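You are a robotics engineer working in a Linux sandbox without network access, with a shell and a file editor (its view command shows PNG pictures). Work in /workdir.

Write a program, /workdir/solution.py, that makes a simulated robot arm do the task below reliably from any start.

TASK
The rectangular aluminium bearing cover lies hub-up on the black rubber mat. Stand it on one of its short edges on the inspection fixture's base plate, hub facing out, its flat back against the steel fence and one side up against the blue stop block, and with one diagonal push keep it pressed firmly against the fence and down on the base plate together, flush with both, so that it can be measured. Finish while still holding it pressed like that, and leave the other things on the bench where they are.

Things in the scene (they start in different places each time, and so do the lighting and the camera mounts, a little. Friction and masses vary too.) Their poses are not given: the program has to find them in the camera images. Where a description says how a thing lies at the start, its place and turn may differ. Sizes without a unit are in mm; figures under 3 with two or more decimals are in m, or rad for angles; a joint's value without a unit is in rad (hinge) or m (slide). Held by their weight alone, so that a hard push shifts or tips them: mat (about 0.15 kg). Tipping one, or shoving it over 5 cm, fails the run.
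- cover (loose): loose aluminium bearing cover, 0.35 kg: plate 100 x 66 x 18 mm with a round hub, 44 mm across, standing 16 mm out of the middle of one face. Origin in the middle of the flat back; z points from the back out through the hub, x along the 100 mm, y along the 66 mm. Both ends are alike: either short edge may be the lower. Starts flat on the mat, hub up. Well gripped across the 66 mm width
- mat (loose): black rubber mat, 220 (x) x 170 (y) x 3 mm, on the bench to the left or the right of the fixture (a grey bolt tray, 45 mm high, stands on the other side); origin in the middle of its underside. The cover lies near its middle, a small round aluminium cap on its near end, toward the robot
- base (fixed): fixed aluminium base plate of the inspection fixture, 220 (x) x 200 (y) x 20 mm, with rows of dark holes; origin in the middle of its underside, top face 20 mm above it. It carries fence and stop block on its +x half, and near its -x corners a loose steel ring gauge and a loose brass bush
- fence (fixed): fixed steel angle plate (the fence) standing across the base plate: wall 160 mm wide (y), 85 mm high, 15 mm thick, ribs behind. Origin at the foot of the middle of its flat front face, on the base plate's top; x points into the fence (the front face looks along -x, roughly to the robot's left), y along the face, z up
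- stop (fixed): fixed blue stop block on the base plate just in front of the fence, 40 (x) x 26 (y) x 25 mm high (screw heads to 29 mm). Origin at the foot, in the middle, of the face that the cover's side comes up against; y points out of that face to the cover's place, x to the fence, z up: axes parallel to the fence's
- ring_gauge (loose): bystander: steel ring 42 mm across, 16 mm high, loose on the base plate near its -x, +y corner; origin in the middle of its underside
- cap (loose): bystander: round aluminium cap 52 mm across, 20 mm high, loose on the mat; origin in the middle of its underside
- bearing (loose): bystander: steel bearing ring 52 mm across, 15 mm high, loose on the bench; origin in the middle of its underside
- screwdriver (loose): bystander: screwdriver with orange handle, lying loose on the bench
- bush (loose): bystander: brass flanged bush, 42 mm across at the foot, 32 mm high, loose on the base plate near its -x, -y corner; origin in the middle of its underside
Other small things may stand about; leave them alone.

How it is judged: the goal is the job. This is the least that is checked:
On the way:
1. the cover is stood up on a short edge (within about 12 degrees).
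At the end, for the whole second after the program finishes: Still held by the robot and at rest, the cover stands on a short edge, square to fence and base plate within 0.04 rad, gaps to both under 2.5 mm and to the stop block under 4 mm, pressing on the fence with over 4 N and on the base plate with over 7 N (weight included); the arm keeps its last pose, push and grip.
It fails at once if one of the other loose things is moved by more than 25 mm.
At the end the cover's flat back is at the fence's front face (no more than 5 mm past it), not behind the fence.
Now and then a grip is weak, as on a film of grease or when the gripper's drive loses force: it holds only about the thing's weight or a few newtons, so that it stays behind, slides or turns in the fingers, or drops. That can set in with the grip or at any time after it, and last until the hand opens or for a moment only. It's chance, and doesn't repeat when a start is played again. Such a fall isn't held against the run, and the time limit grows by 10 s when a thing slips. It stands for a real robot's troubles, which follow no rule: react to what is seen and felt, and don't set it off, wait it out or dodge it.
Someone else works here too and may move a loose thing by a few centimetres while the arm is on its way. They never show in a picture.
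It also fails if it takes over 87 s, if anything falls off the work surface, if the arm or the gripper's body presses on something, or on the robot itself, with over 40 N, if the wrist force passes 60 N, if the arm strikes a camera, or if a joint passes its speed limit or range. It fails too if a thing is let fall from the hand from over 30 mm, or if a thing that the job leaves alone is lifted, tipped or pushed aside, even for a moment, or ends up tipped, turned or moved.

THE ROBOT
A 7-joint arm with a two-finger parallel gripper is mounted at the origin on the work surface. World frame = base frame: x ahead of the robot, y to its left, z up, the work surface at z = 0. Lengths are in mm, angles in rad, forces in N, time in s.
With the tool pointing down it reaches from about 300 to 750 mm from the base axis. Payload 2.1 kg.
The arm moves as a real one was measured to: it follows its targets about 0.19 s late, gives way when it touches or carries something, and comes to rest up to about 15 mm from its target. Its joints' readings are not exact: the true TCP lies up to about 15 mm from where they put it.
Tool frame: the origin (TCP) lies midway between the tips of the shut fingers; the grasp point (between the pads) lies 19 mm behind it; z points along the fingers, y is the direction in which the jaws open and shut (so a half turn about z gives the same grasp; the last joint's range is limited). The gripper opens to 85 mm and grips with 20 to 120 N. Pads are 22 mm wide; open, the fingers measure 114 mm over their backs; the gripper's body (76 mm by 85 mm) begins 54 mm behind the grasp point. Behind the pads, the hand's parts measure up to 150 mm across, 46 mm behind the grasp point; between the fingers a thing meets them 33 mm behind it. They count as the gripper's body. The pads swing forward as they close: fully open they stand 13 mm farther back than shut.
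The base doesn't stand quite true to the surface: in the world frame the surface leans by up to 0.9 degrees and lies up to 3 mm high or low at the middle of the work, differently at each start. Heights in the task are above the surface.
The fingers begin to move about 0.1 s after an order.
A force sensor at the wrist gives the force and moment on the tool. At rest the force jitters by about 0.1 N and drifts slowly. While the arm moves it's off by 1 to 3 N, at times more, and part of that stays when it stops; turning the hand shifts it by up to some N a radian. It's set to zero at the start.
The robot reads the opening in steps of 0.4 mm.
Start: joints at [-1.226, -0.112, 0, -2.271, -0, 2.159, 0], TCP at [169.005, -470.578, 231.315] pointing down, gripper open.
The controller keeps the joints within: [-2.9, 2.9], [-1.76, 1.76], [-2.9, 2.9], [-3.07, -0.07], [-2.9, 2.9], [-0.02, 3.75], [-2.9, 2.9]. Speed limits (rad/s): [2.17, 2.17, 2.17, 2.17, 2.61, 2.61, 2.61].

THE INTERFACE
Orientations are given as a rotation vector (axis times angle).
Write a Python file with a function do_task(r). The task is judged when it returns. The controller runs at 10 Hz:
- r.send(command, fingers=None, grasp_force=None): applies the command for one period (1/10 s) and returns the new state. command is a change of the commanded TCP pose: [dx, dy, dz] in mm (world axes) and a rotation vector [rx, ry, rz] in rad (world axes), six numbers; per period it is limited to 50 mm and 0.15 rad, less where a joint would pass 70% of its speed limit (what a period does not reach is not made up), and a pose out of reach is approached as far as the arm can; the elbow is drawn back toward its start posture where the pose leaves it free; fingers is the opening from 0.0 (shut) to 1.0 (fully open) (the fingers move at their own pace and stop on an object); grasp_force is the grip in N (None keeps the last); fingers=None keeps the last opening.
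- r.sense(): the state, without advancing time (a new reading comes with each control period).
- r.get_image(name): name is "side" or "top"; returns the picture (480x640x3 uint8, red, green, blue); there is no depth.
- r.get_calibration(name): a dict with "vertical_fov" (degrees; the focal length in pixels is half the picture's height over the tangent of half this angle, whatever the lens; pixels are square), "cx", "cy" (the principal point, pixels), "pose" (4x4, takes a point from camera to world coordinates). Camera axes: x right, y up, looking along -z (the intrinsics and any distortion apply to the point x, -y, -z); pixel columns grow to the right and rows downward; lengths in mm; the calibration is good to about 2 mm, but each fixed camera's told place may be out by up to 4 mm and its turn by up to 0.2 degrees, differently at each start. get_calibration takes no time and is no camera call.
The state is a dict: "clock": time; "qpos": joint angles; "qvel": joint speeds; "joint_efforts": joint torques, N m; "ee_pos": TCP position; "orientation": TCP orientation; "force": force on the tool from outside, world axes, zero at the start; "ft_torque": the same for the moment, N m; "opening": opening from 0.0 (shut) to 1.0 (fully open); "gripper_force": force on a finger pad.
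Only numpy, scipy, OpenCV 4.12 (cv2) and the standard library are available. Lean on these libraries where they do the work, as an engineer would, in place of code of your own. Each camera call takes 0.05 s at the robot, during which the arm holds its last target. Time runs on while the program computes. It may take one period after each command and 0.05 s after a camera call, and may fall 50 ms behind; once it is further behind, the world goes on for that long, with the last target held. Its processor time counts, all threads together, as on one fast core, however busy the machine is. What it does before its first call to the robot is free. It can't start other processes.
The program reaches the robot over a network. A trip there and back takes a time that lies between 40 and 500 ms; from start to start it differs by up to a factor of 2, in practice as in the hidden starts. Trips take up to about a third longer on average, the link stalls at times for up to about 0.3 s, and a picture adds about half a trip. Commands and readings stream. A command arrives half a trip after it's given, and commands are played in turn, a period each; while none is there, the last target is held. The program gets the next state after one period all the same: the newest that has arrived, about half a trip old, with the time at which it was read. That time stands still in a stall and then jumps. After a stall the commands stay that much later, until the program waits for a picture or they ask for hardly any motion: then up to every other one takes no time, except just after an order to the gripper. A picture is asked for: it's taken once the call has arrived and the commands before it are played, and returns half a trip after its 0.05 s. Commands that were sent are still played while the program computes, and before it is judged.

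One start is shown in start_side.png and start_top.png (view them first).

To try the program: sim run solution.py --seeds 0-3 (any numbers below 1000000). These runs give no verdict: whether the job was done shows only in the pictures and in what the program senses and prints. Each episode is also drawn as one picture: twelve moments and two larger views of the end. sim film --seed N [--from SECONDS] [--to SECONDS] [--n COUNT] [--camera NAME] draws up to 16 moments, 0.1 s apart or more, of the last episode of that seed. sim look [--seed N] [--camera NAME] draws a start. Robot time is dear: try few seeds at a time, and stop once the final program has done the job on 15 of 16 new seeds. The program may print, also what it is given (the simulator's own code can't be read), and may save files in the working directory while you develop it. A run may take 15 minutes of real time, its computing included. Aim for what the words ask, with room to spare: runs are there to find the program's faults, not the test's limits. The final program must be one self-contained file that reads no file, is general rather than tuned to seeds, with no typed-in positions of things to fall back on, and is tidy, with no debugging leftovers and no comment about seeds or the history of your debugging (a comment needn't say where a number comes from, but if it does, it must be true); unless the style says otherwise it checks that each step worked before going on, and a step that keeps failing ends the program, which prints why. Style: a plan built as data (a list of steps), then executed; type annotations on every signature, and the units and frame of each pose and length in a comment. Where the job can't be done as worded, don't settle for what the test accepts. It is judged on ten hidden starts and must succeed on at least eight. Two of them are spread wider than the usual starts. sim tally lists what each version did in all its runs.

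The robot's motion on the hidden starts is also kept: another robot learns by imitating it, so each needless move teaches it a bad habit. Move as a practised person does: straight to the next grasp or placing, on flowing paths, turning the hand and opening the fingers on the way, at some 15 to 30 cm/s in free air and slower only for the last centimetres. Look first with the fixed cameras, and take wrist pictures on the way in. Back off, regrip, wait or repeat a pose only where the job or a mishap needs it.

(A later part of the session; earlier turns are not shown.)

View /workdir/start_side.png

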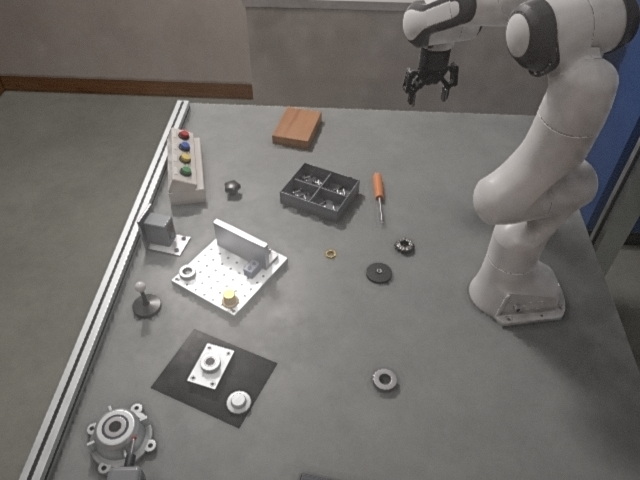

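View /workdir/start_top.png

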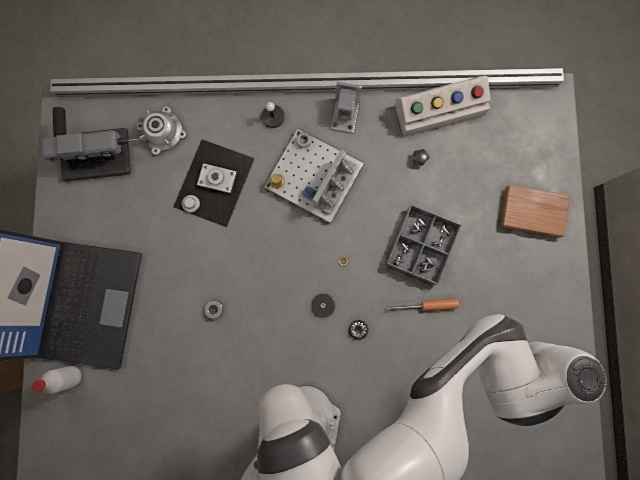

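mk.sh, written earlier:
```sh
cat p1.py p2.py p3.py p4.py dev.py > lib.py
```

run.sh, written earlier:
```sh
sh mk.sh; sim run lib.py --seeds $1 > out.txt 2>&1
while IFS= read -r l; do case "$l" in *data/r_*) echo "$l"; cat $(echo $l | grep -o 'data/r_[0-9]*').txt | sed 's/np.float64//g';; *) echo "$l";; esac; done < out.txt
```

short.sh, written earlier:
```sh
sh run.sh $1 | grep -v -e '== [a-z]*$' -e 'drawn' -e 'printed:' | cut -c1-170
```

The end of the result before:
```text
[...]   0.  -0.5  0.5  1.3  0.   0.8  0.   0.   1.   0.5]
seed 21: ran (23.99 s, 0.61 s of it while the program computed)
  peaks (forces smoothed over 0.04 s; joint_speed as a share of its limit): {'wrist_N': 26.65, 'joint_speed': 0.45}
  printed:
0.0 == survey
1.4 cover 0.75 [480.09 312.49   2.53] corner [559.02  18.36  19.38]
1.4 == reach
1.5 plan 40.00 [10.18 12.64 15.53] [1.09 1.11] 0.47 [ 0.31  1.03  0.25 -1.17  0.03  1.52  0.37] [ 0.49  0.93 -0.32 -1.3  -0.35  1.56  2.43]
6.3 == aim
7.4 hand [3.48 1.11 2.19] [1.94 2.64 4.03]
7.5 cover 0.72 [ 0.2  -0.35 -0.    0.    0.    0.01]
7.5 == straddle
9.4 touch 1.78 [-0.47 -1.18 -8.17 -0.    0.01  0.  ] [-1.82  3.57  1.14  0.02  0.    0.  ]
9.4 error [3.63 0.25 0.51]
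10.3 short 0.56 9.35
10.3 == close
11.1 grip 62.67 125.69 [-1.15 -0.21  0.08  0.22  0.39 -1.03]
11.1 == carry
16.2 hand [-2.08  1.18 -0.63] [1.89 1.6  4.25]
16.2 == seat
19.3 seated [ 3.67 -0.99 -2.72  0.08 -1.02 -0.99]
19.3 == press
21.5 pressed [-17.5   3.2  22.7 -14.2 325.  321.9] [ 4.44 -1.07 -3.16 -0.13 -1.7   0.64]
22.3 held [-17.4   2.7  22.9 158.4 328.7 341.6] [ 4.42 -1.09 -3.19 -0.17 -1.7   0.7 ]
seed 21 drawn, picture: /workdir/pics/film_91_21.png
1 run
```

```bash
cd /workdir && cat p3.py p4.py; cat mk.sh run.sh short.sh; cat inj.py
```

```bash
cd /workdir && cat p1.py
```

```bash
cd /workdir && cat p2.py; cat dev.py; cat rep.py
```

```text


# ---------------------------------------------------------------- paths

PERIOD = 0.1  # s
FAST, TURN_RATE, JOINT_RATE = 270.0, 0.95, 1.15  # mm/s, rad/s, rad/s
DOWN = pose(rotvec=np.pi * EX)  # a tool that points straight down


def to_polar(tcp: Array) -> Array:
    """World TCP pose as radius (mm), bearing, height (mm), and the hand's turn, pitch and roll."""
    x, y, z = tcp[:3, 3]
    heading, pitch, roll = Rotation.from_matrix((tcp @ DOWN)[:3, :3]).as_euler("ZYX")
    bearing = np.arctan2(y, x)
    return np.array([np.hypot(x, y), bearing, z, (heading - bearing + np.pi) % (2 * np.pi) - np.pi, pitch, roll])


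def from_polar(polar: Array) -> Array:
    """World TCP poses (n x 4 x 4, mm) of n rows from `to_polar`."""
    radius, bearing, z, turn, pitch, roll = polar.T
    out = np.tile(np.eye(4), (len(polar), 1, 1))
    out[:, :3, :3] = Rotation.from_euler("ZYX", np.c_[bearing + turn, pitch, roll]).as_matrix()
    out[:, :3, 3] = np.c_[radius * np.cos(bearing), radius * np.sin(bearing), z]
    return out @ DOWN


def predict_joints(joints: Array, home: Array, paths: Array, periods: float) -> tuple[Array, Array]:
    """The controller's joint angles along n paths of m world poses, `periods` apart, and by how
    much (mm) each pose is missed. Shapes: m x n x 4 x 4 in, m x n x 7 and m x n out."""
    joints = np.tile(joints, (paths.shape[1], 1))
    track, misses = [], []
    for goals in paths:
        for pull in (periods * ELBOW_PULL, 0.0):
            frames = link_frames(joints)
            tcp, motion = frames[:, 7], jacobian(frames)
            error = np.c_[(goals - tcp)[:, :3, 3] / 1000,
                          np.cross(tcp[:, :3, :3], goals[:, :3, :3], axis=1).sum(2) / 2]
            drift = (pull * (home - joints))[..., None]
            step = motion.mT @ np.linalg.solve(motion @ motion.mT + 2e-4 * np.eye(6),
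                                               error[..., None] - motion @ drift) + drift
            joints = np.clip(joints + np.clip(step[..., 0], -0.4, 0.4), JOINT_LOW, JOINT_HIGH)
        track.append(joints)
        misses.append(1000 * np.linalg.norm(error, axis=1))
    return np.array(track), np.array(misses)


def timed_path(start: Array, legs: list[tuple[Array, float]], joints: Array, home: Array) -> Array:
    """One world TCP pose per period along legs of (world pose, mm/s), corners and ends rounded."""
    rows, speeds = [to_polar(start)], []
    for goal, speed in legs:
        change = difference(goal, from_polar(rows[-1][None])[0])
        count = int(1 + max(np.linalg.norm(change[:3]) / 35, np.linalg.norm(change[3:]) / 0.12))
        rows += list(np.linspace(rows[-1], to_polar(goal), count + 1)[1:])
        speeds += [speed] * count
    poses = from_polar(np.array(rows))
    changes = np.array([difference(b, a) for a, b in zip(poses, poses[1:])])
    track = predict_joints(joints, home, poses[:, None], 1.3)[0][:, 0]
    durations = np.max([np.linalg.norm(changes[:, :3], axis=1) / speeds,
                        np.linalg.norm(changes[:, 3:], axis=1) / TURN_RATE,
                        np.abs(np.diff(track, axis=0)).max(1) / JOINT_RATE], axis=0)
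    times = np.r_[0, np.cumsum(durations + 1e-6)]
    ticks = np.arange(-2 * PERIOD, times[-1] + 3 * PERIOD, PERIOD)
    rows = np.array([np.interp(ticks, times, column) for column in np.array(rows).T]).T
    return from_polar(ndimage.convolve1d(rows, np.array([2, 3, 4, 3, 2]) / 14, axis=0, mode="nearest"))[1:]


# ---------------------------------------------------------------- choosing the grasp

TIP_CLEARANCE = 5.0  # mm from the fingertips' corner to the cover's back
HALF_TURN = pose(rotvec=np.pi * EZ)  # swaps the cover's two ends
LOOK_HEIGHT = 62.0  # mm of the TCP above the grasp when the hand is sighted
# The standing cover in the corner's frame (mm): x up, hub away from the fence, side on the stop.
SEATED = pose((0, HALF_WIDTH, HALF_LENGTH), -np.pi / 2 * EY)
HOVER = np.array([-27.0, 23.0, 45.0])  # mm from the seat, corner frame, where the cover is sighted


def grasp_pose(lean: float, flip: int) -> Array:
    """TCP pose (mm) in the cover's frame. The hand leans by `lean` (rad) from the hub's axis toward
    the +x end, which will be the upper one, and is turned about its own z by `flip` half turns."""
    height = TIP_CLEARANCE + PAD_HALF_WIDTH * np.sin(lean) - TIP_SHORTFALL
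    tips = pose((4.0, 0, height), lean * EY) @ DOWN
    return tips @ pose(tip_setback(2 * HALF_WIDTH) * EZ, flip * np.pi * EZ)


def raised(tcp: Array, height: float) -> Array:
    """The world pose `tcp` at a world height (mm) of at least `height`."""
    return moved(tcp, max(height - tcp[2, 3], 0) * EZ)


def between(start: Array, goal: Array, share: float) -> Array:
    """World TCP pose part of the way round the base from `start` to `goal`."""
    return from_polar((to_polar(start) * (1 - share) + to_polar(goal) * share)[None])[0]


def look_pose(grip: Array) -> Array:
    """World TCP pose above and a little behind the world pose `grip`."""
    return moved(grip, LOOK_HEIGHT * EZ - 35 * grip[:3, 2] * (1, 1, 0))


def reach_route(start: Array, grip: Array) -> list[Array]:
    """World TCP poses from `start` over everything on the bench to the look pose."""
    look = look_pose(grip)
    distance = np.linalg.norm((look - start)[:2, 3])
    if distance < 120:
        return [raised(start, look[2, 3]), look]
    return [raised(between(start, look, 20 / distance), 190), raised(between(start, look, 1 - 70 / distance), 170), look]


def carry_route(grip: Array, seat: Array, corner: Array) -> list[Array]:
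    """World TCP poses that lift the cover, turn it upright on the way and hover it by the seat."""
    hover = moved(seat, corner[:3, :3] @ HOVER)
    lifted = moved(grip, 45 * EZ - 12 * grip[:3, 2] * (1, 1, 0))
    if apply(np.linalg.inv(corner), grip[:3, 3])[0] > 5:  # from behind the fence, over it
        height = corner[2, 3] + FENCE_HEIGHT + 90
        return [lifted, raised(between(grip, hover, 0.25), height - 20),
                raised(moved(between(grip, hover, 0.9), -15 * corner[:3, 0]), height), hover]
    return [lifted, raised(between(grip, hover, 0.25), 125), raised(between(grip, hover, 0.75), hover[2, 3] + 35), hover]


def blocked(camera: Camera, points: Array, joints: Array) -> Array:
    """Whether the arm, in each of n postures, hides the matching world point (mm)."""
    centres, radii = arm_balls(joints)
    rays = camera.pose[:3, 3] - points
    rays /= np.linalg.norm(rays, axis=1, keepdims=True)
    return (np.linalg.norm(np.cross(centres - points[:, None], rays[:, None]), axis=2) < radii + 10).any(1)


def choose_grasp(start: Array, joints: Array, home: Array, cover: Array, corner: Array,
                 cameras: list[Camera]) -> tuple[Array, Array]:
    """The grasp whose whole job, from the world TCP pose `start`, suits the arm best: the cover's
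    world pose with +x at the end that goes up, and the TCP's pose in that frame (mm)."""
    ends = [end for end in (cover, cover @ HALF_TURN) if end[2, 0] > -0.5]
    grasps = [(end, grasp_pose(lean, flip), lean) for end in ends for flip in (0, 1)
              for lean in np.radians((28, 34, 40, 45, 50, 55))]
    paths = []
    for end, tool, _ in grasps:
        grip, seat = end @ tool, corner @ SEATED @ tool
        route = [start, *reach_route(start, grip)[-2:], grip, *carry_route(grip, seat, corner), seat]
        rows = [to_polar(tcp) for tcp in route]
        paths.append(from_polar(np.concatenate([np.linspace(a, b, count + 1)[1:] for a, b, count
                                                in zip(rows, rows[1:], (15, 4, 3, 2, 5, 12, 4, 3))])))
    paths = np.array(paths).swapaxes(0, 1)
    look, grip, hover = 18, 21, 44  # their places along the paths
    track, misses = predict_joints(joints, home, paths, 2.0)

    frames = link_frames(track)
    centres, radii = arm_balls(track)
    body = np.array([(0, 0, -110, 1), (0, 0, -160, 1), (0, 45, -85, 1), (0, -45, -85, 1)])
    centres = np.concatenate([centres, body @ frames[..., 7, :3, :].swapaxes(-1, -2)], -2)
    radii = np.r_[radii, 42, 42, 30, 30]
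    local = apply(np.linalg.inv(corner), centres)
    to_fence = np.linalg.norm(local - np.clip(local, (0, -60, 0), (30, 130, FENCE_HEIGHT)), axis=-1) - radii
    to_bench = (centres[..., 2] - radii)[..., 5:-4]
    margins = np.minimum(track - JOINT_LOW, JOINT_HIGH - track)
    cover_hidden = [blocked(c, np.tile(cover[:3, 3], (len(grasps), 1)), track[look]) for c in cameras]
    hand_hidden = [blocked(c, paths[look, :, :3, 3] - 50 * paths[look, :, :3, 2], track[look]) for c in cameras]
    costs = (np.linalg.norm(np.diff(track, axis=0), axis=2).sum(0)
             + np.array([(lean - np.radians(42)) ** 2 for *_, lean in grasps]) * 12
             + np.maximum(misses - 12, 0).max(0) / 3 + misses[[grip, -1]].sum(0)
             + np.maximum(0.25 - margins, 0).max(0).sum(1) * 20
             + np.maximum(track[..., 3] + 1.0, 0).max(0) * 8  # a nearly straight elbow
             + np.maximum(25 - to_fence[:grip + 3], 0).max((0, 2)) / 2
             + np.maximum(110 - to_bench, 0).max((0, 2)) / 10
             + 10 * np.all(cover_hidden, 0) + 10 * np.all(hand_hidden, 0) + 0.5 * np.sum(hand_hidden, 0)
             + 3 * blocked(cameras[0], paths[hover, :, :3, 3], track[hover]))
    best = costs.argmin()
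    note('plan', np.degrees(grasps[best][2]), np.sort(costs)[:3], misses[[grip,-1],best], margins[:,best].min(), track[grip,best], track[-1,best])
    if misses[[grip, -1], best].max() > 15:
        raise Failure("no grasp lets the arm reach both the cover and the fixture")
    return grasps[best][:2]


# ---------------------------------------------------------------- driving the arm

LAG = 5  # periods from a command to its effect in the readings
GRIP_FORCE = 110.0  # N
SAG_STEP = np.array([8, 8, 8, 0.03, 0.03, 0.03])  # mm and rad, the most believed of one reading


class Arm:
    """Streams TCP goals to the robot. All poses are in the world frame, mm."""

    def __init__(self, robot: Any) -> None:
        self.robot = robot
        self.error = np.zeros(3)  # world shift (mm) from the joints' TCP to the true one
        self.sag = np.zeros(6)  # how far (mm, rad) the arm stays short of its commands
        self.wrenches: deque[Array] = deque(maxlen=3)
        self.take(robot.sense())
        self.home = self.joints
        self.goal = self.tcp
        self.commands = deque([self.reading] * (LAG + 2), maxlen=LAG + 2)

    def take(self, state: dict) -> None:
        self.state = state
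        self.joints = np.array(state["qpos"])
        self.reading = pose(state["ee_pos"], state["orientation"])
        self.calibrated = link_frames(self.joints + JOINT_ZEROS)[-1]
        self.gap = float(np.clip(state["opening"], 0, 1)) * MAX_OPENING  # mm between the pads
        self.wrenches.append(np.r_[state["force"], 1000 * np.array(state["ft_torque"])])

    @property
    def tcp(self) -> Array:
        """Best estimate of the true TCP pose."""
        return moved(self.calibrated, self.error)

    @property
    def wrench(self) -> Array:
        """Smoothed force (N) and moment about the wrist (N mm) on the tool, world axes."""
        return np.mean(self.wrenches, axis=0)

    @property
    def velocity(self) -> Array:
        """The TCP's velocity, mm/s along world axes."""
        return 1000 * jacobian(link_frames(self.joints))[:3] @ self.state["qvel"]

    def correct(self, error: Array) -> None:
        """Adopt a new TCP error (world shift, mm) without moving the arm."""
        self.goal = moved(self.goal, error - self.error)
        self.error = error

    def step(self, goal: Array, fingers: float | None = None, free: bool = True, grip: float | None = None) -> None:
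        """One period toward `goal`. While the arm is slow and `free` of contact, its sag is learnt."""
        travel = difference(self.commands[2], self.commands[0])
        if free and np.linalg.norm(travel[:3]) < 22 and np.linalg.norm(travel[3:]) < 0.03:
            surprise = difference(self.commands[1], self.reading) - self.sag
            # Along the way of travel, sag can't be told from delay.
            surprise[:3] -= travel[:3] * (surprise[:3] @ travel[:3]) / (travel[:3] @ travel[:3] + 9)
            self.sag += 0.2 * np.clip(surprise, -SAG_STEP, SAG_STEP)
        command = moved(goal, self.sag + difference(self.reading, self.tcp))
        change = difference(command, self.commands[-1])
        change /= max(1, np.linalg.norm(change[:3]) / 45, np.linalg.norm(change[3:]) / 0.14)
        self.commands.append(moved(self.commands[-1], change))
        self.goal = goal
        self.take(self.robot.send(change, fingers, grip))
        trace(self)

    def follow(self, legs: list[tuple[Array, float]], fingers: float | None = None,
               until: Callable[[], bool] = lambda: False, free: bool = True) -> bool:
        """Flow along legs of (pose, mm/s); True if `until` ended it early."""
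        for goal in timed_path(self.goal, legs, self.joints, self.home):
            self.step(goal, fingers, free)
            if until():
                return True
        return False

    def hold(self, periods: int, fingers: float | None = None, until: Callable[[], bool] = lambda: False,
             free: bool = False, grip: float | None = None) -> bool:
        """Keep the goal for a while; True if `until` ended it early."""
        for _ in range(periods):
            self.step(self.goal, fingers, free, grip)
            if until():
                return True
        return False

    def come_to_rest(self) -> None:
        """Keep the goal until the arm will have stopped by the time a picture is taken."""
        self.hold(12, free=True, until=lambda: np.linalg.norm(self.velocity) < 60)

    def refresh(self) -> None:
        """Take up the newest readings after time has passed outside `step`."""
        self.take(self.robot.sense())
        self.commands.extend([self.commands[-1]] * LAG)


# ---------------------------------------------------------------- the job

COVER_WEIGHT = 3.4  # N
HELD_GAP = (57.0, 69.0)  # mm between the pads, as read, with the cover between them
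HAND_MOMENT = 2800.0  # N mm about the wrist from the weight of a level hand with the cover
MIN_COVER_SCORE = 0.2
# Rows for the fence, the stop and the plate: where each should bear on the cover (corner's axes,
# mm from the TCP), and the sign of the corner's axis along which the cover presses on it.
BEARINGS = np.array([(5.0, 0, -9), (-3, -HALF_WIDTH, -36), (-3, 0, -HALF_LENGTH)])
INWARD = np.array([1.0, -1.0, -1.0])
# Forces (N) on the fence, the stop and the plate. The fence's share leads, as a cover that is
# first loaded onto the plate would stick there, leaning.
TOUCH = np.array([4.0, 7.0, 4.0])
LEAN_IN = np.array([13.0, 5.0, 6.0])
BEAR_DOWN = np.array([10.0, 4.0, 23.0])  # steep, so that a weak grip slides and gives itself away
PRESS = np.array([18.0, 4.0, 21.0])
FLUSH_MOMENT = 430.0  # N mm; under PRESS, a cover that bears on one edge only gives more
< truncated lines 282-419 >
....doubt @ normal
        arm.correct(arm.error - early * coupling / (coupling @ normal + 1.0))
        grip = moved(grip, (difference(arm.tcp, grip)[:3] @ normal + depth) * normal)
        note('error', arm.error)
        self.lift_tips(grip, normal)

    def lift_tips(self, grip: Array, normal: Array) -> None:
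        """Draw the fingertips back along the world `normal` to the world pose `grip` (mm)."""
        arm = self.arm
        reversal = 2 * friction_lag(arm.joints, normal)  # the joints' friction now works the other way
        reversal[:3] -= 0.6 * (reversal[:3] @ normal) * normal  # this part of the sag was never learnt
        arm.sag += reversal
        arm.goal = grip
        for _ in range(3):
            arm.hold(LAG + 1)
            arm.hold(6, until=lambda: arm.velocity @ normal < 14)
            short = difference(grip, arm.tcp)[:3] @ normal - 0.06 * arm.velocity @ normal
            note('short', short, arm.velocity @ normal)
            arm.sag[:3] += 1.6 * max(short, 0) * normal  # some of it is lost to stiction
            if short < 6:  # the rest is made up while the fingers close
                return
        raise Failure("the fingertips would not lift clear")

    def close(self) -> None:
        """Grip the cover across its width and note how it sits in the hand."""
        arm = self.arm
        arm.hold(18, 0.0, grip=GRIP_FORCE, until=lambda: arm.gap < HELD_GAP[1] and self.firm())
        x, _, z, _, pitch, _ = offset = difference(np.linalg.inv(self.cover) @ arm.tcp, self.grasp)
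        note('grip', arm.gap, arm.state['gripper_force'], offset*[1,1,1,100,100,100])
        if not self.holding():
            raise Failure("the fingers did not close on the cover's width")
        if not self.firm():
            raise WeakGrip("the fingers closed without force")
        if z < 1.2 - TIP_CLEARANCE:
            raise Failure("the fingertips would reach the fence before the cover")
        self.held = moved(self.grasp, np.array([x, 0, z, 0, pitch, 0]))  # the jaws set the other three

    def holding(self) -> bool:
        return HELD_GAP[0] < self.arm.gap < HELD_GAP[1]

    def firm(self) -> bool:
        """Whether the pads bear as ordered; their force falls off when the grip is weak."""
        return bool(self.arm.state["gripper_force"] > 0.8 * GRIP_FORCE)

    def check_hold(self) -> None:
        if not self.holding():
            raise Failure("the cover has left the fingers")

    # -- placing

    def by_seat(self, shift: Any = (0, 0, 0)) -> Array:
        """World TCP pose (mm) that holds the cover `shift` (mm, corner's axes) from its seat."""
        return self.corner @ pose(shift) @ SEATED @ self.held

    def from_seat(self) -> Array:
        """How far the TCP is from the seat: mm and rad along the corner's axes."""
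        return (difference(self.arm.tcp, self.by_seat()).reshape(2, 3) @ self.corner[:3, :3]).ravel()

    def in_corner(self) -> bool:
        """Whether the hand is near enough to the seat for the cover to be standing in it."""
        x, y, z = self.from_seat()[:3]
        return bool(x > -14 and abs(y) < 9 and z < 20)

    def carry(self) -> None:
        """Lift the cover, turn it upright on the way and stop just short of the corner."""
        arm = self.arm
        arm.sag += compliance(arm.joints)[:, 2] * COVER_WEIGHT
        beside_seat = is_upright(self.cover) and np.linalg.norm(self.from_seat()[:3]) < 25
        if beside_seat:
            legs = [(self.by_seat((-12, 12, 14)), 80.0)]
        else:
            legs = list(zip(carry_route(arm.goal, self.by_seat(), self.corner), (150.0, FAST, FAST, 160.0)))
        start = arm.goal

        def better_put_back() -> bool:
            return not (self.firm() or is_upright(self.cover)) and np.linalg.norm((arm.goal - start)[:2, 3]) < 70

        if arm.follow(legs, until=lambda: not self.holding() or better_put_back()) and self.holding():
            raise WeakGrip("the grip gave way on lifting")
        arm.come_to_rest()
        self.check_hold()
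        if beside_seat:  # touching the fence has just placed the hand better than a picture would
            arm.hold(LAG, free=True)
        else:
            self.sight_hand(self.look("top"), 2 * HALF_WIDTH)

    def contact(self) -> Array:
        """Force (N) and moment about the TCP (N mm) from the fixture on the cover, corner's axes."""
        axis = self.arm.tcp[:3, 2]
        change = self.arm.wrench - self.tare
        moment = (change[3:] - np.cross(WRIST_TO_TCP * axis, change[:3])
                  + HAND_MOMENT * np.cross(axis - self.tare_axis, EZ))
        return (np.array([change[:3], moment]) @ self.corner[:3, :3]).ravel()

    def give(self, wrench: Array) -> Array:
        """World shift (mm) and turn (rad) of the TCP under a wrench (N, N mm) in the corner's axes."""
        return compliance(self.arm.joints) @ (wrench.reshape(2, 3) @ self.corner[:3, :3].T).ravel()

    def push(self, ramp: Array, done: Callable[[Array], bool], steady: int, limit: Array) -> None:
        """Press into the corner with the forces in `ramp` (N, a row per period, the last one kept),
        letting the hand turn toward flush, until the excess wrench has been `done` for `steady`
        periods. The hand must not get further in than `limit` (mm from the seat, corner's axes)."""
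        arm, axes = self.arm, self.corner[:3, :3]
        met = 0
        for count in range(70):
            due, before, now = (bearing_wrench(ramp[np.clip(index, 0, len(ramp) - 1)])
                                for index in (count - LAG - 1, count - 1, count))
            excess = self.contact() - due
            if count%5==4: note('  ',count, self.contact().round(1), self.from_seat()*[1,1,1,100,100,100])
            self.check_hold()
            if ((self.from_seat()[:3] - limit) * INWARD > 0).any():
                raise Slid("the fingers slid along the cover")
            if np.linalg.norm(self.from_seat()[3:]) > 0.3 or np.linalg.norm(arm.wrench[:3]) > 42:
                raise Failure("the cover is jammed askew")
            if not self.firm() and -self.contact()[0] > 6:
                raise Slid("the grip gave way under the push")
            met = met + 1 if count >= len(ramp) - 1 and done(self.contact() - now) else 0
            if met >= steady:
                return
            if met:
                arm.hold(1)
                continue
            change = self.give(before - now + 0.1 * excess)
            # A one-sided contact turns the hand faster, to get through the joints' friction.
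            change[3:] += axes @ (2.5e-6 * (excess[3:] - np.clip(excess[3:], -150, 150)))
            arm.step(moved(arm.goal, change), free=False)
        raise Slid("the cover would not settle flush in the corner")

    def seat(self) -> None:
        """Slide the cover into the corner until it touches stop, fence and plate."""
        arm = self.arm
        self.tare, self.tare_axis = arm.wrench, arm.tcp[:3, 2]
        lead = self.give(-bearing_wrench(TOUCH)) * np.repeat([1, 0.65], 3)  # turned less, being still free
        legs = [(self.by_seat((-8, 9, 11)), 100.0), (moved(self.by_seat((1, -6, -2)), lead), 55.0)]
        for count, goal in enumerate(timed_path(arm.goal, legs, arm.joints, arm.home)):
            if count == 3:  # the readings still show the arm at rest
                self.tare = arm.wrench
            arm.step(goal, free=min(-self.from_seat()[:3] * INWARD) > 7)
            self.check_hold()
            if np.linalg.norm(self.contact()[:3]) > 12:
                break
        arm.hold(2)
        limit = INWARD * (12, 11, 16)
        self.push(TOUCH[None], lambda excess: excess[1] > -2.5, 1, limit)
        self.push(np.linspace(TOUCH, LEAN_IN, 6), lambda excess: (excess[:3] * INWARD < (3.0, 3.0, 1.5)).all(), 1, limit)
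        x, _, z = self.from_seat()[:3]
        note('seated', self.from_seat()*[1,1,1,100,100,100])
        if not self.in_corner():
            raise Failure("the cover met the fixture in the wrong place")
        if x > 7.5 or z < -12:
            raise Slid("the cover has slid back between the fingers")

    def press(self) -> None:
        """Build up the diagonal push, and make sure that it is flush and that the grip carries it."""
        slack = np.r_[4.0, 4.0, 4.0, [FLUSH_MOMENT] * 3]
        limit = self.from_seat()[:3] + INWARD * (3, 8, 9)
        ramp = np.r_[np.linspace(LEAN_IN, BEAR_DOWN, 7), np.linspace(BEAR_DOWN, PRESS, 8)]
        self.push(ramp, lambda excess: (np.abs(excess) < slack).all(), 6, limit)
        note('pressed', self.contact().round(1), self.from_seat()*[1,1,1,100,100,100])

    # -- recovering

    def ease_off(self) -> None:
        """Take the load off whatever the hand is pressing on."""
        self.arm.follow([(self.arm.tcp, 120.0)], free=False)
        self.arm.hold(2)

    def open_hand(self) -> None:
        arm = self.arm
        if not arm.hold(25, 1.0, until=lambda: arm.gap > MAX_OPENING - 6):
            raise Failure("the fingers would not open")

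    def let_stand(self) -> None:
        """Release the cover where it stands in the corner, to grip it afresh."""
        if not self.in_corner():
            raise Failure("the cover is not safe to let go of here")
        self.cover = self.corner @ pose(max(self.from_seat()[1], 0) * EY) @ SEATED
        self.ease_off()
        self.open_hand()
        self.arm.sag[:] = 0

    def lay_down(self) -> None:
        """If the cover is still held, lay it back where it last lay and press it flat."""
        arm = self.arm
        spot = self.lay @ self.held
        legs = [(moved(spot, 15 * EZ), 150.0)]
        if np.linalg.norm(self.from_seat()[:3]) < 70:
            self.ease_off()
            legs = [(moved(tcp, 20 * EZ), 200.0) for tcp in carry_route(spot, self.by_seat(), self.corner)[::-1]]
        if not self.holding() or arm.follow(legs, until=lambda: not self.holding()):
            return
        arm.come_to_rest()
        rest = arm.wrench
        arm.follow([(moved(spot, -35 * EZ), 45.0)], until=lambda: (arm.wrench - rest)[2] > 5, free=False)
        arm.hold(LAG, grip=20.0)  # light enough for the cover to turn flat between the pads
        self.ease_off()

    def back_off(self) -> None:
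        """Open the hand and lift it clear."""
        arm = self.arm
        if self.holding():
            self.open_hand()
        arm.sag[:] = 0
        low = arm.tcp[2, 3] < self.plate[2, 3] + FENCE_HEIGHT
        arm.follow([(look_pose(arm.tcp) if low else arm.goal, 170.0)], 1.0)
        arm.come_to_rest()

    def search(self) -> None:
        """Find the cover wherever it has come to rest, drawing the arm aside if it hides it."""
        arm = self.arm
        bench = self.plate @ pose((MAT_THICKNESS / 2 - PLATE_HEIGHT) * EZ)
        rests = [bench, self.plate, bench @ SEATED, self.plate @ SEATED]
        for share in (0.0, 0.5, 1.0):
            if share:
                aside = raised(between(arm.goal, self.start, share), 230)
                arm.follow([(raised(arm.goal, 190), FAST), (aside, FAST)])
                arm.come_to_rest()
            views = self.mask_hand(self.look("top", "side"))
            changes = [change_map(view, before) for view, before in zip(views, self.empty)]
            score, self.cover = find_cover(views, rests, partial(is_new_place, views, changes))
            note('search', score, self.cover[:3,3], self.cover[:3,2])
            if score > (MIN_COVER_SCORE if share else 0.35):
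                return
        raise Failure("the cover is nowhere to be seen, hub up or standing")


# ---------------------------------------------------------------- the plan

Action = Callable[[Job], None]


@dataclass(frozen=True)
class Recovery:
    trouble: type[Failure]
    steps: tuple[Step, ...]
    resume: Action  # the step of the plan with which to go on


@dataclass(frozen=True)
class Step:
    action: Action  # raises a Failure unless it has worked
    recoveries: tuple[Recovery, ...] = ()  # the first that fits the trouble is used


PICK_AGAIN = Recovery(Failure, (Step(Job.back_off), Step(Job.search)), Job.reach)
START_OVER = Recovery(Failure, (Step(Job.lay_down), *PICK_AGAIN.steps), Job.reach)
REGRIP = Recovery(Slid, (Step(Job.let_stand, (START_OVER,)),), Job.straddle)
PLAN = [
    Step(Job.survey, (Recovery(Failure, (), Job.survey),)),
    Step(Job.reach),
    Step(Job.aim, (Recovery(Failure, (Step(Job.search),), Job.reach),)),
    Step(Job.straddle, (PICK_AGAIN,)),
    Step(Job.close, (Recovery(WeakGrip, (Step(Job.open_hand),), Job.close), PICK_AGAIN)),
    Step(Job.carry, (Recovery(WeakGrip, START_OVER.steps, Job.reach), PICK_AGAIN)),
    Step(Job.seat, (REGRIP, START_OVER)),
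    Step(Job.press, (REGRIP, START_OVER)),
]
MAX_FAILURES = 4  # of any one step


def do_task(r: Any) -> None:
    job = Job(r)
    failures: Counter[str] = Counter()
    queue = list(PLAN)
    while queue:
        step = queue.pop(0)
        name = step.action.__name__
        note('==', name)
        try:
            step.action(job)
        except Failure as failure:
            failures[name] += 1
            note('FAIL', failure)
            recovery = next((way for way in step.recoveries if isinstance(failure, way.trouble)), None)
            if recovery is None or failures[name] >= MAX_FAILURES:
                print(f"Stopped at '{name}': {failure}.")
                return
            print(f"Trouble at '{name}': {failure}; recovering.")
            resume = [planned.action for planned in PLAN].index(recovery.resume)
            queue = list(recovery.steps) + PLAN[resume:]
    print("The cover is held pressed into the corner.")
cat p1.py p2.py p3.py p4.py dev.py > lib.py
sh mk.sh; sim run lib.py --seeds $1 > out.txt 2>&1
while IFS= read -r l; do case "$l" in *data/r_*) echo "$l"; cat $(echo $l | grep -o 'data/r_[0-9]*').txt | sed 's/np.float64//g';; *) echo "$l";; esac; done < out.txt
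sh run.sh $1 | grep -v -e '== [a-z]*$' -e 'drawn' -e 'printed:' | cut -c1-170
_ST={'done':False,'f':None,'n':0}
def wrap(i,fn):
    a=PLAN[i].action
    global_name=a.__name__
    old=getattr(Job,'look')
_step=Arm.step
def cur(): return [l for l in LOG['txt'] if '==' in l][-1].split()[-1]
def step(self,goal,fingers=None,free=True,grip=None):
    if MODE=='drop' and not _ST['done'] and cur()=='carry':
        _ST['n']+=1
        if _ST['n']==2: fingers=.86
        if _ST['n']==8: fingers=0.;_ST['done']=True
    if MODE=='loose' and not _ST['done'] and cur()=='press': fingers=.775;_ST['done']=True
    return _step(self,goal,fingers,free,grip)
Arm.step=step
_cg=choose_grasp
def choose_grasp(start,j,h,cover,*a):
    if MODE=='drop' and not _ST.get('m'): _ST['m']=1;cover=cover@pose((20,28,0),(0,0,.3))
    return _cg(start,j,h,cover,*a)
_cr=carry_route
_take=Job.by_seat
def by_seat(self,shift=(0,0,0)):
    if MODE=='turn' and not _ST['done']: _ST['done']=True;self.held=pose((4,0,10),(0,-.5,0))@pose((-4,0,-10))@self.held
    return _take(self,shift)
Job.by_seat=by_seat
```

```text
from __future__ import annotations

from collections import Counter, deque
from dataclasses import dataclass, field
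from functools import cache, partial
from typing import Any, Callable

import cv2
import numpy as np
from scipy import ndimage
from scipy.optimize import least_squares
from scipy.spatial import cKDTree
from scipy.spatial.transform import Rotation

cv2.setNumThreads(1)

Array = np.ndarray
EX, EY, EZ = np.eye(3)

# Cover, in its own frame (mm): origin mid-back, x along the length, z out through the hub.
HALF_LENGTH, HALF_WIDTH, THICKNESS = 50.0, 33.0, 18.0
HUB_TOP, BORE_RADIUS = 34.0, 10.5
BOLT_HOLES = np.array([(x, y, THICKNESS) for x in (-40.0, 40.0) for y in (-23.0, 23.0)])
MAT_THICKNESS = 3.0

# Fixture, in the plate frame (mm): origin in the middle of the base plate's top, x to the fence.
PLATE_HEIGHT = 20.0
PLATE_HOLES = np.array([(-100.0 + 25 * i, -84.0 + 28 * j, 0.0) for i in range(6) for j in range(7)])
STOP_SIZE = np.array([40.0, 26.0, 25.0])
STOP_TO_FENCE = 26.0  # from the stop's middle to the fence's face, along x
FENCE_HEIGHT, FENCE_THICKNESS = 85.0, 15.0


class Failure(Exception):
    """A step did not work; the message says why."""


# ---------------------------------------------------------------- geometry

def pose(position: Any = (0, 0, 0), rotvec: Any = (0, 0, 0)) -> Array:
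    """4x4 pose from a position (mm) and a rotation vector (rad), both in the parent frame."""
    out = np.eye(4)
    out[:3, :3] = cv2.Rodrigues(np.array(rotvec, float))[0]
    out[:3, 3] = position
    return out


def apply(frame: Array, points: Any) -> Array:
    """Points (mm) from `frame` into its parent frame."""
    return np.asarray(points, float) @ frame[:3, :3].T + frame[:3, 3]


def difference(goal: Array, start: Array) -> Array:
    """World shift (mm) and world rotation vector (rad) that take `start` to `goal`."""
    turn = Rotation.from_matrix(goal[:3, :3] @ start[:3, :3].T).as_rotvec()
    return np.r_[goal[:3, 3] - start[:3, 3], turn]


def moved(start: Array, change: Array) -> Array:
    """`start` shifted (mm) and, if six numbers are given, turned (rad) along world axes."""
    out = start.copy()
    out[:3, 3] += change[:3]
    if len(change) == 6:
        out[:3, :3] = pose(rotvec=change[3:])[:3, :3] @ start[:3, :3]
    return out


def within_reach(place: Array) -> bool:
    """Whether a world point (mm) lies over the part of the bench where the arm works."""
    return bool(250 < np.hypot(*place[:2]) < 850 and place[0] > 100)


def box(low: Any, high: Any) -> Array:
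    """The eight corners (mm) of an axis-aligned box, in the frame of its bounds."""
    return np.array(np.meshgrid(*zip(low, high)), float).reshape(3, -1).T


def circle(radius: float, z: float, count: int = 16) -> Array:
    """Points (mm) of a circle about the local z axis."""
    angle = np.arange(count) * 2 * np.pi / count
    return np.c_[radius * np.cos(angle), radius * np.sin(angle), np.full(count, z)]


# ---------------------------------------------------------------- cameras

@dataclass
class Camera:
    focal: float  # px
    centre: Array  # px
    pose: Array  # camera in the world frame, mm

    @staticmethod
    def told(calibration: dict) -> Camera:
        focal = 240 / np.tan(np.radians(calibration["vertical_fov"]) / 2)
        centre = np.array([calibration["cx"], calibration["cy"]])
        return Camera(focal, centre, np.array(calibration["pose"], float))

    def project(self, points: Array) -> Array:
        """Pixels of world points (mm)."""
        local = (points - self.pose[:3, 3]) @ self.pose[:3, :3]
        return self.centre + self.focal * local[..., :2] * (1, -1) / -local[..., 2:]

    def hit(self, pixels: Array, plane: Array) -> Array:
        """Where the pixels' rays meet the xy plane of the world pose `plane`: x, y in it (mm)."""
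        flat = (np.atleast_2d(pixels) - self.centre) * (1, -1) / self.focal
        local = np.linalg.inv(plane) @ self.pose
        rays = np.c_[flat, -np.ones(len(flat))] @ local[:3, :3].T
        return local[:2, 3] - rays[:, :2] * local[2, 3] / rays[:, 2:]


@dataclass
class View:
    camera: Camera
    rgb: Array
    hidden: Array = field(default_factory=lambda: np.zeros((480, 640), np.float32))

    def __post_init__(self) -> None:
        self.grey = cv2.cvtColor(self.rgb, cv2.COLOR_RGB2GRAY).astype(np.float32)
        self.log = np.log(self.grey + 20)
        self.smooth = cache(partial(blur, self.log))

    def hide(self, solids: list[Array]) -> None:
        """Mark what lies behind convex solids, given by their world points (mm), as unseen."""
        self.hidden = np.maximum(self.hidden, silhouette(self.camera, solids))


def blur(image: Array, sigma: float) -> Array:
    return cv2.GaussianBlur(image, (0, 0), sigma)


def sample(image: Array, pixels: Array) -> Array:
    """Interpolated values of a one-channel picture at an array of pixels."""
    grid = pixels.reshape(-1, pixels.shape[-2], 2).astype(np.float32)
    values = cv2.remap(image, grid, None, cv2.INTER_LINEAR, borderMode=cv2.BORDER_REPLICATE)
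    return values.reshape(pixels.shape[:-1])


def silhouette(camera: Camera, solids: list[Array], corner: Any = (0, 0),
               size: Any = (640, 480), fine: int = 1) -> Array:
    """Coverage (0..1) of a picture window by convex solids, given by their world points (mm)."""
    mask = np.zeros((size[1] * fine, size[0] * fine), np.uint8)
    for solid in solids:
        pixels = (camera.project(solid) - corner + 0.5) * fine - 0.5
        cv2.fillConvexPoly(mask, cv2.convexHull(np.round(pixels * 16).astype(np.int32)), 255, shift=4)
    return cv2.resize(mask, tuple(map(int, size)), interpolation=cv2.INTER_AREA) / np.float32(255)


def change_map(view: View, before: View) -> Array:
    """How much a view differs locally from an earlier one; 1 where either is hidden."""
    change = view.smooth(0.9) - before.smooth(0.9)
    change = blur(np.abs(change - np.median(change[::8, ::8])), 4)
    return np.maximum(change, np.maximum(view.hidden, before.hidden))


def dark_spots(view: View, sigma: float, depth: float) -> Array:
    """Sub-pixel places of round dark spots, about `sigma` px in radius."""
    response = blur(view.log, 2.5 * sigma) - blur(view.log, sigma)
    size = 2 * round(2.5 * sigma) + 1
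    enclosed = cv2.morphologyEx(blur(view.log, 0.6), cv2.MORPH_BLACKHAT, np.ones((size, size)))
    peak = (response == cv2.dilate(response, np.ones((5, 5)))) & (response > depth)
    rows, cols = np.nonzero((peak & (enclosed > 2.5 * depth))[1:-1, 1:-1])
    rows, cols = rows + 1, cols + 1
    spots = np.c_[cols, rows].astype(float)
    for axis, (du, dv) in enumerate(((1, 0), (0, 1))):
        before, after = response[rows - dv, cols - du], response[rows + dv, cols + du]
        spots[:, axis] += 0.5 * (before - after) / (before + after - 2 * response[rows, cols] - 1e-9)
    return spots


# ---------------------------------------------------------------- finding the fixture

def blueness(view: View) -> Array:
    rgb = view.rgb.astype(np.float32) + 10
    return blur(np.log(rgb[..., 2] / rgb[..., 0]), 0.6)


def blue_peaks(view: View) -> Array:
    """Pixels at the middle of small blue things, the bluest first."""
    blue = blueness(view)
    contrast = blur(blue, 3) - cv2.blur(blue, (31, 31))
    rows, cols = np.nonzero((contrast == cv2.dilate(contrast, np.ones((25, 25)))) & (contrast > 0.05))
    return np.c_[cols, rows][np.argsort(-contrast[rows, cols])]


def match_holes(view: View, spots: Array, guesses: Array, shifts: Array) -> tuple[float, Array]:
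    """Best fit of the hole pattern near level guesses (world x, y in mm, yaw): score and pose."""
    tree = cKDTree(view.camera.hit(spots, pose((0, 0, PLATE_HEIGHT))))
    best = (0.0, np.eye(4))
    for x, y, yaw in guesses:
        plate = pose((x, y, PLATE_HEIGHT), yaw * EZ)
        holes = apply(plate, PLATE_HOLES + shifts[:, None])[..., :2]
        scores = np.exp(-tree.query(holes, distance_upper_bound=8)[0] ** 2 / 18).sum(1)
        if scores.max() > best[0]:
            best = (scores.max(), plate @ pose(shifts[scores.argmax()]))
    return best


def shift_grid(reach: float, step: float) -> Array:
    """Shifts (mm) on a square grid in the local xy plane."""
    line = np.arange(-reach, reach + step / 2, step)
    return np.array(np.meshgrid(line, line, [0.0])).reshape(3, -1).T


def find_plate(top: View, side: View) -> Array:
    """World pose of the plate frame (mm). Also trims both cameras' poses to agree on it."""
    spots = [dark_spots(view, 0.8, 0.035) for view in (top, side)]
    level = pose((0, 0, PLATE_HEIGHT + STOP_SIZE[2]))
    holes = top.camera.hit(spots[0], pose((0, 0, PLATE_HEIGHT)))
    score, plate = 0.0, np.eye(4)
    for stop in np.concatenate([view.camera.hit(blue_peaks(view), level) for view in (top, side)]):
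        if score > 24 or not within_reach(stop) or (np.linalg.norm(holes - stop, axis=1) < 150).sum() < 20:
            continue
        guesses = np.array([(*apply(pose((*stop, 0), yaw * EZ), (-21, 50, 0))[:2], yaw)
                            for yaw in np.radians(np.arange(-165, -30, 3))])
        score, plate = max((score, plate), match_holes(top, spots[0], guesses, shift_grid(20, 4)),
                           key=lambda found: found[0])
    if score < 14:
        raise Failure("the fixture's hole pattern was not found")

    pairs = []
    for view, found, reach in zip((top, side), spots, (4, 24)):
        yaw = np.arctan2(plate[1, 0], plate[0, 0])
        turns = np.radians((-2, -1, 0, 1, 2) if view is top else (0,))
        guesses = np.array([(*plate[:2, 3], yaw + turn) for turn in turns])
        plate = match_holes(view, found, guesses, shift_grid(reach, 2))[1]
        gap, nearest = cKDTree(found).query(view.camera.project(apply(plate, PLATE_HOLES)))
        pairs.append((PLATE_HOLES[gap < 1.6], found[nearest[gap < 1.6]]))

    # Unknowns: the plate's pose and each camera's error, in mm and rad, scaled by their spread.
    spread = np.array([50, 50, 3, 0.008, 0.008, 0.1] + [2.5, 2.5, 2.5, 0.002, 0.002, 0.002] * 2)

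    def misfit(scaled: Array) -> Array:
        change = (scaled * spread).reshape(3, 6)
        errors = [scaled]
        for view, error, (holes, pixels) in zip((top, side), change[1:], pairs):
            camera = Camera(view.camera.focal, view.camera.centre, moved(view.camera.pose, error))
            miss = (camera.project(apply(moved(plate, change[0]), holes)) - pixels).ravel() / 0.2
            errors.append(miss / (1 + miss ** 2 / 4) ** 0.4)
        return np.concatenate(errors)

    change = (least_squares(misfit, np.zeros(18), max_nfev=25).x * spread).reshape(3, 6)
    for view, error in zip((top, side), change[1:]):
        view.camera.pose = moved(view.camera.pose, error)
    return moved(plate, change[0])


def find_corner(top: View, plate: Array) -> Array:
    """World pose (mm) of the point where plate, fence and stop meet, with the fence's axes."""
    blue = blueness(top)
    block = box(-STOP_SIZE * (0.5, 0.5, 0), STOP_SIZE * (0.5, 0.5, 1))
    centre = np.array([21.0, -50.0, 0.0])
    for _ in range(2):
        middle = top.camera.project(apply(plate, centre + STOP_SIZE * (0, 0, 0.5)))
        corner = np.round(middle).astype(int) - 24
        window = blue[corner[1]:corner[1] + 48, corner[0]:corner[0] + 48]
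        level = (np.median(window) + np.percentile(window, 97)) / 2
        labels, _ = ndimage.label(window > level)
        blob = ndimage.binary_fill_holes(labels == np.bincount(labels[labels > 0]).argmax())
        model = silhouette(top.camera, [apply(plate, block + centre)], corner, (48, 48), 4)
        seen, expected = (top.camera.hit(corner + ndimage.center_of_mass(mask.T), plate @ pose(STOP_SIZE * EZ))[0]
                          for mask in (blob, model))
        centre[:2] += seen - expected
    if not 0.5 < blob.sum() / model.sum() < 1.7:
        raise Failure("the stop block was not found")

    # The fence's top edges, the rear one being the clearer, place its face better than the stop does.
    offsets = np.arange(-6, 6.1, 0.25)
    faces = centre[0] + STOP_TO_FENCE + offsets
    front = np.array([[(face, y, FENCE_HEIGHT) for y in range(-70, 71, 4)] for face in faces])
    strength = np.zeros(len(faces))
    for setback, share in ((0, 0.4), (FENCE_THICKNESS, 1.0)):
        before, behind = (sample(top.smooth(0.6), top.camera.project(apply(plate, front + (setback + side) * EX)))
                          for side in (-2, 2))
        strength += share * np.abs(np.tanh((before - behind) / 0.5).mean(1))
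    face = faces[(strength * np.exp(-offsets ** 2 / 50)).argmax()]
    return plate @ pose((face, centre[1] + STOP_SIZE[1] / 2, 0))


# ---------------------------------------------------------------- finding the cover

def cover_marks() -> dict[str, tuple[Array, Array]]:
    """Pairs of points (cover frame, mm) between which the brightness steps, by kind of mark."""
    rim = [((x, s * HALF_WIDTH, THICKNESS), s * EY) for s in (-1, 1) for x in np.linspace(-44, 44, 9)]
    rim += [((s * HALF_LENGTH, y, THICKNESS), s * EX) for s in (-1, 1) for y in np.linspace(-27, 27, 6)]
    edge, outward = map(np.array, zip(*rim))
    around = np.tile(circle(7.5, 0, 6), (4, 1))
    holes = np.repeat(BOLT_HOLES, 6, axis=0)
    return {"rim": (edge - 2 * outward, edge + 2 * outward),
            "bolts": (holes + around, holes + around / 5),
            "bore": (circle(BORE_RADIUS + 3, HUB_TOP, 12), circle(BORE_RADIUS - 3, HUB_TOP, 12))}


MARKS = cover_marks()


def cover_score(views: list[View], covers: Array, sigma: float) -> Array:
    """How well each world pose of the cover (n x 4 x 4, mm) fits the pictures, up to 1."""
    total, weight = np.zeros(len(covers)), np.zeros(len(covers))
    for view in views:
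        image = view.smooth(sigma)
        sight = view.camera.pose[:3, 3] - covers[:, :3, 3]
        facing = (sight * covers[:, :3, 2]).sum(1) > 0.25 * np.linalg.norm(sight, axis=1)
        for kind, marks in MARKS.items():
            bright, dark = (view.camera.project(m @ covers[:, :3, :3].transpose(0, 2, 1) + covers[:, None, :3, 3])
                            for m in marks)
            step = sample(image, bright) - sample(image, dark)
            seen = (1 - sample(view.hidden, dark)) * facing[:, None]
            total += (seen * np.tanh(step / 0.5)).sum(1)
            weight += seen.sum(1)
    return total / (np.maximum(weight, 50) + 10)  # a few marks alone prove little


def refine_cover(views: list[View], cover: Array, spread: Array) -> tuple[float, Array]:
    """Climb to the best nearby world pose; `spread` is the first step along the cover's own axes
    (mm, rad), zero where it is held."""
    steps = np.diag(spread)[spread > 0]
    best = cover_score(views, cover[None], 0.6)[0]
    for scale in (1.0, 0.5, 0.25, 0.1):
        tries = np.array([pose(step[:3], step[3:]) for step in scale * np.r_[steps, -steps]])
        for _ in range(6):
            scores = cover_score(views, cover @ tries, 0.6)
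            if scores.max() <= best:
                break
            best, cover = scores.max(), cover @ tries[scores.argmax()]
    return best, cover


def find_cover(views: list[View], rests: list[Array], allowed: Callable[[Array], bool]) -> tuple[float, Array]:
    """Score and world pose (mm) of the cover. Each of `rests` is a world pose in which it could
    rest; it is sought shifted and turned from there, at world places that are `allowed`."""
    found = [(0.0, rests[0])]
    for view in views:
        spots = dark_spots(view, 2.0, 0.07)
        for rest in rests:
            upright = abs(rest[2, 2]) < 0.5
            up = rest[:3, 0 if upright else 2]
            level = np.eye(4)
            level[:3] = np.c_[np.cross(rest[:3, 1], up), rest[:3, 1], up, apply(rest, HUB_TOP * EZ)]
            bores = [level @ pose((*bore, 0)) for bore in view.camera.hit(spots, level)]
            bores = [bore for bore in bores if allowed(bore[:3, 3])]
            if not bores:
                continue
            turns = np.array([pose(rotvec=yaw * EZ) for yaw in np.radians(np.arange(0, 360 if upright else 180, 5))])
            covers = (np.array(bores)[:, None] @ turns @ np.linalg.inv(level) @ rest).reshape(-1, 4, 4)
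            cover = covers[cover_score([view], covers, 0.9).argmax()]
            found.append(refine_cover(views, cover, np.array([0, 2, 2, 0.04, 0, 0] if upright else [2, 2, 0, 0, 0, 0.04])))
    return max(found, key=lambda item: item[0])
```

```text


# ---------------------------------------------------------------- the robot's shape

# Modified Denavit-Hartenberg rows: a (mm), d (mm), alpha in quarter turns.
LINKS = ((0, 333, 0), (0, 0, -1), (0, 316, 1), (82.5, 0, 1), (-82.5, 384, -1), (0, 0, 1), (88, 0, 1))
WRIST_TO_TCP = 280.4  # mm along the last joint's axis
JOINT_LOW = np.array([-2.9, -1.76, -2.9, -3.07, -2.9, -0.02, -2.9])
JOINT_HIGH = np.array([2.9, 1.76, 2.9, -0.07, 2.9, 3.75, 2.9])
ELBOW_PULL = np.array([0, 1, 1, 1, 1, 1, 0]) * 0.045  # share per period, toward the start posture
JOINT_ZEROS = np.array([-2.6, 6.6, 9.1, -7.0, 14.3, -6.8, 0.0]) / 1000  # rad, typical true minus read angle
JOINT_STIFFNESS = np.array([170.0, 155, 120, 70, 33, 16, 11])  # N m/rad, approximate
TCP_STIFFNESS = np.array([270.0] * 3 + [14.0] * 3)  # N/m and N m/rad, approximate
JOINT_FRICTION = np.array([1.7, 2.3, 1.3, 1.4, 0.7, 0.4, 0.25])  # N m, approximate
MAX_OPENING = 85.0  # mm
PAD_HALF_WIDTH = 11.0  # mm
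TIP_SHORTFALL = 2.5  # mm by which the fingertips touch later than their sharp-cornered outline would


def link_frames(joints: Array) -> Array:
    """World poses (mm) of the seven links and the TCP, for joint angles of shape (..., 7)."""
    frames, frame = [], np.eye(4)
    for (a, d, quarter), angle in zip(LINKS, np.moveaxis(joints, -1, 0)):
        ca, sa, c, s = 1 - abs(quarter), quarter, np.cos(angle), np.sin(angle)
        link = np.zeros(angle.shape + (4, 4))
        link[..., :, 2:] = ((0, a), (-sa, -sa * d), (ca, ca * d), (0, 1))
        link[..., :3, 0] = np.stack([c, s * ca, s * sa], -1)
        link[..., :3, 1] = np.stack([-s, c * ca, c * sa], -1)
        frame = frame @ link
        frames.append(frame)
    return np.stack(frames + [frame @ pose(WRIST_TO_TCP * EZ)], -3)


def jacobian(frames: Array) -> Array:
    """TCP motion (m, rad; world axes) per joint angle, shape (..., 6, 7), from `link_frames`."""
    axes = frames[..., :7, :3, 2]
    levers = (frames[..., 7:, :3, 3] - frames[..., :7, :3, 3]) / 1000
    return np.concatenate([np.cross(axes, levers), axes], -1).swapaxes(-1, -2)


def compliance(joints: Array) -> Array:
    """Roughly how far (mm, rad) the TCP gives under a wrench (N, N mm) about it, world axes."""
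    motion = jacobian(link_frames(joints))
    stiffness = np.linalg.inv(motion / JOINT_STIFFNESS @ motion.T + 1e-5 * np.eye(6)) + np.diag(TCP_STIFFNESS)
    return np.linalg.inv(stiffness) * np.outer([1000] * 3 + [1] * 3, [1] * 3 + [0.001] * 3)


def friction_lag(joints: Array, direction: Array) -> Array:
    """How far (mm, rad; world axes) friction holds the TCP back when it creeps along `direction`."""
    motion = jacobian(link_frames(joints))
    rates = np.linalg.pinv(motion)[:, :3] @ direction
    torques = JOINT_FRICTION * np.tanh(4 * rates / np.abs(rates).max())
    wrench = np.linalg.solve(motion / JOINT_STIFFNESS @ motion.T, motion / JOINT_STIFFNESS @ torques)
    return compliance(joints) @ (wrench * np.repeat([1, 1000], 3))


def arm_balls(joints: Array) -> tuple[Array, Array]:
    """World centres and radii (mm) of balls that fill the arm, without the gripper."""
    chains = ((1, (0, 0, -60), (0, 0, 60), 70), (2, (0, 0, -316), (0, 0, -60), 65),
              (3, (0, 0, -55), (0, 0, 55), 65), (4, (0, 0, -330), (0, 0, -220), 62),
              (4, (0, 30, -200), (0, 85, -60), 42), (4, (0, 0, 0), (0, 75, 0), 56),
              (6, (0, 0, -35), (0, 0, 65), 47))
    frames = link_frames(joints)
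    centres = [np.linspace((*a, 1), (*b, 1), 5) @ np.swapaxes(frames[..., link, :3, :], -1, -2)
               for link, a, b, _ in chains]
    return np.concatenate(centres, -2), np.repeat([chain[3] for chain in chains], 5)


def arm_mask(camera: Camera, joints: Array) -> Array:
    """Picture that is 1 where the arm may hide things."""
    mask = np.zeros((480, 640), np.uint8)
    centres, radii = arm_balls(joints)
    depths = (camera.pose[:3, 3] - centres) @ camera.pose[:3, 2]
    for pixel, radius in zip(camera.project(centres), (radii + 8) * camera.focal / depths):
        cv2.circle(mask, tuple(map(round, pixel)), round(radius), 1, -1)
    return mask.astype(np.float32)


def knuckle(gap: float) -> Array:
    """The finger's joint (y, z in the tool frame, mm) with the pads `gap` mm apart."""
    across = gap / 2 - 5.5
    return np.array([13.2 + across, -101.5 + np.sqrt(57.5 ** 2 - across ** 2)])


def tip_setback(gap: float) -> float:
    """How far (mm) the fingertips stand behind the TCP with the pads `gap` mm apart."""
    return float(knuckle(0)[1] - knuckle(gap)[1])


def gripper_solids(gap: float) -> list[Array]:
    """Convex parts of the gripper in the tool frame (mm), with the pads `gap` mm apart."""
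    joint = knuckle(gap)
    swing = np.arcsin((MAX_OPENING / 2 - 5.5) / 57.5) - np.arcsin((gap / 2 - 5.5) / 57.5)
    crank = np.array([30.6, -107.5]) + 32 * np.array([np.cos(swing - 0.19), np.sin(swing - 0.19)])
    heel = joint + (18, -6.5)
    bars = (((13.2, -101.5), joint, 5.5, 18), ((30.6, -107.5), crank, 6, 10), (crank, heel, 6, 13),
            (heel, joint, 6, 13), (joint + (0, 4), joint + (-3, 40), 4.5, 11))
    solids = [np.r_[circle(37.5, -171), circle(37.5, -125)],
              np.r_[box((-28, -38, -125), (28, 38, -103)), box((-28, -18, -103), (28, 18, -88))]]
    for start, end, radius, half_width in bars:
        outline = np.concatenate([circle(radius, 0, 8)[:, :2] + point for point in (start, end)])
        bar = np.concatenate([np.c_[np.full(16, x), outline] for x in (-half_width, half_width)])
        solids += [bar, bar * (1, -1, 1)]
    return solids


def find_hand_error(views: list[View], empty: list[View], tcp: Array, gap: float, guess: Array,
                    spread: float) -> tuple[Array, Array]:
    """World shift (mm) from the TCP pose as read, `tcp`, to where it is seen, and its covariance.

    The dark gripper's outline is matched wherever pictures of the `empty` scene show a light
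    background. Directions that no camera sees stay at `guess`, which is trusted to `spread` mm."""
    line = np.arange(-18.0, 19.0, 1.5)
    shifts = np.array(np.meshgrid(line, line, line)).reshape(3, -1).T
    cost = (shifts ** 2).sum(1) / (2 * spread ** 2)
    hand = moved(tcp, guess)
    solids = [apply(hand, solid) for solid in gripper_solids(gap)]
    middle = apply(hand, (0, 0, -70))
    half, slack = 64, 16  # px
    for view, before in zip(views, empty):
        pixel = view.camera.project(middle)
        centre, size = tuple(np.round(pixel)), (2 * (half + slack),) * 2
        corner = np.round(pixel) - half + 0.5
        now, then, hidden = (cv2.getRectSubPix(image, size, centre)
                             for image in (view.log, before.grey, np.maximum(view.hidden, before.hidden)))
        edges = np.tanh((blur(now, 0.5) - blur(now, 1.5)) / 0.12)  # blind to soft shadows
        weight = (1 - hidden) * (cv2.erode(then, np.ones((3, 3))) > 0.65 * np.median(before.grey))
        model = silhouette(view.camera, solids, corner, (2 * half, 2 * half), 3)
        misfit = cv2.matchTemplate((weight * edges).astype(np.float32), model - blur(model, 1.5), cv2.TM_CCORR)
        cost += sample(blur(misfit, 0.7), view.camera.project(middle + shifts) - pixel + slack) / 2
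    belief = np.exp(cost.min() - cost)
    return guess + belief @ shifts / belief.sum(), np.cov(shifts.T, aweights=belief, bias=True) + np.eye(3)

import pickle,time,traceback
np.set_printoptions(precision=2,suppress=True,linewidth=200)
LOG={'trace':[],'pics':[],'txt':[]};_r=[None]
def note(*a):
    LOG['txt'].append(('%.1f '%_r[0].sense()['clock'] if _r[0] else '')+' '.join(('%.2f'%x if isinstance(x,(float,np.floating)) else str(x)) for x in a))
def trace(arm): LOG['trace'].append((arm.goal,arm.commands[-1],arm.state))
def snap(job,names,p): LOG['pics'].append(dict(zip(names,p),s=job.arm.state,i=len(LOG['trace']),job={k:(v.copy() if isinstance(v,np.ndarray) else dict(v.__dict__)) for k,v in job.__dict__.items() if isinstance(v,np.ndarray)}))
_do=do_task
def do_task(r):
    _r[0]=r
    for n in('top','side'):LOG['c'+n]=r.get_calibration(n)
    try:_do(r)
    except Exception: note(traceback.format_exc());raise
    finally:
        n='data/r_%d'%time.time_ns();pickle.dump(LOG,open(n+'.pkl','wb'));open(n+'.txt','w').write('\n'.join(LOG['txt'])+'\n');print(n)
def rock(job):
    arm=job.arm;axes=job.corner[:3,:3];base=arm.goal;f0=job.from_seat();out=[]
    for ax in range(3):
        rec=[]
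        for a in np.r_[np.linspace(0,.08,7),np.linspace(.08,-.08,14),np.linspace(-.08,0,7),np.zeros(2)]:
            arm.step(moved(base,np.r_[0,0,0,axes[:,ax]*a]),free=False);rec.append((job.from_seat()[3+ax]*100-f0[3+ax]*100,job.contact()[3+ax]))
        note('rock',ax,' '.join('%.1f:%d'%r for r in rec[4:]))
_press=Job.press
def press(self):
    _press(self);self.arm.hold(8);note('held',self.contact().round(1), self.from_seat()*[1,1,1,100,100,100])
    if ROCK: rock(self)
PLAN[-1]=Step(press,PLAN[-1].recoveries)
ROCK=False
def rep(f,*ps):
    s=open(f).read()
    for a,b in zip(ps[::2],ps[1::2]):
        assert a in s,a
        s=s.replace(a,b)
    open(f,'w').write(s)
```

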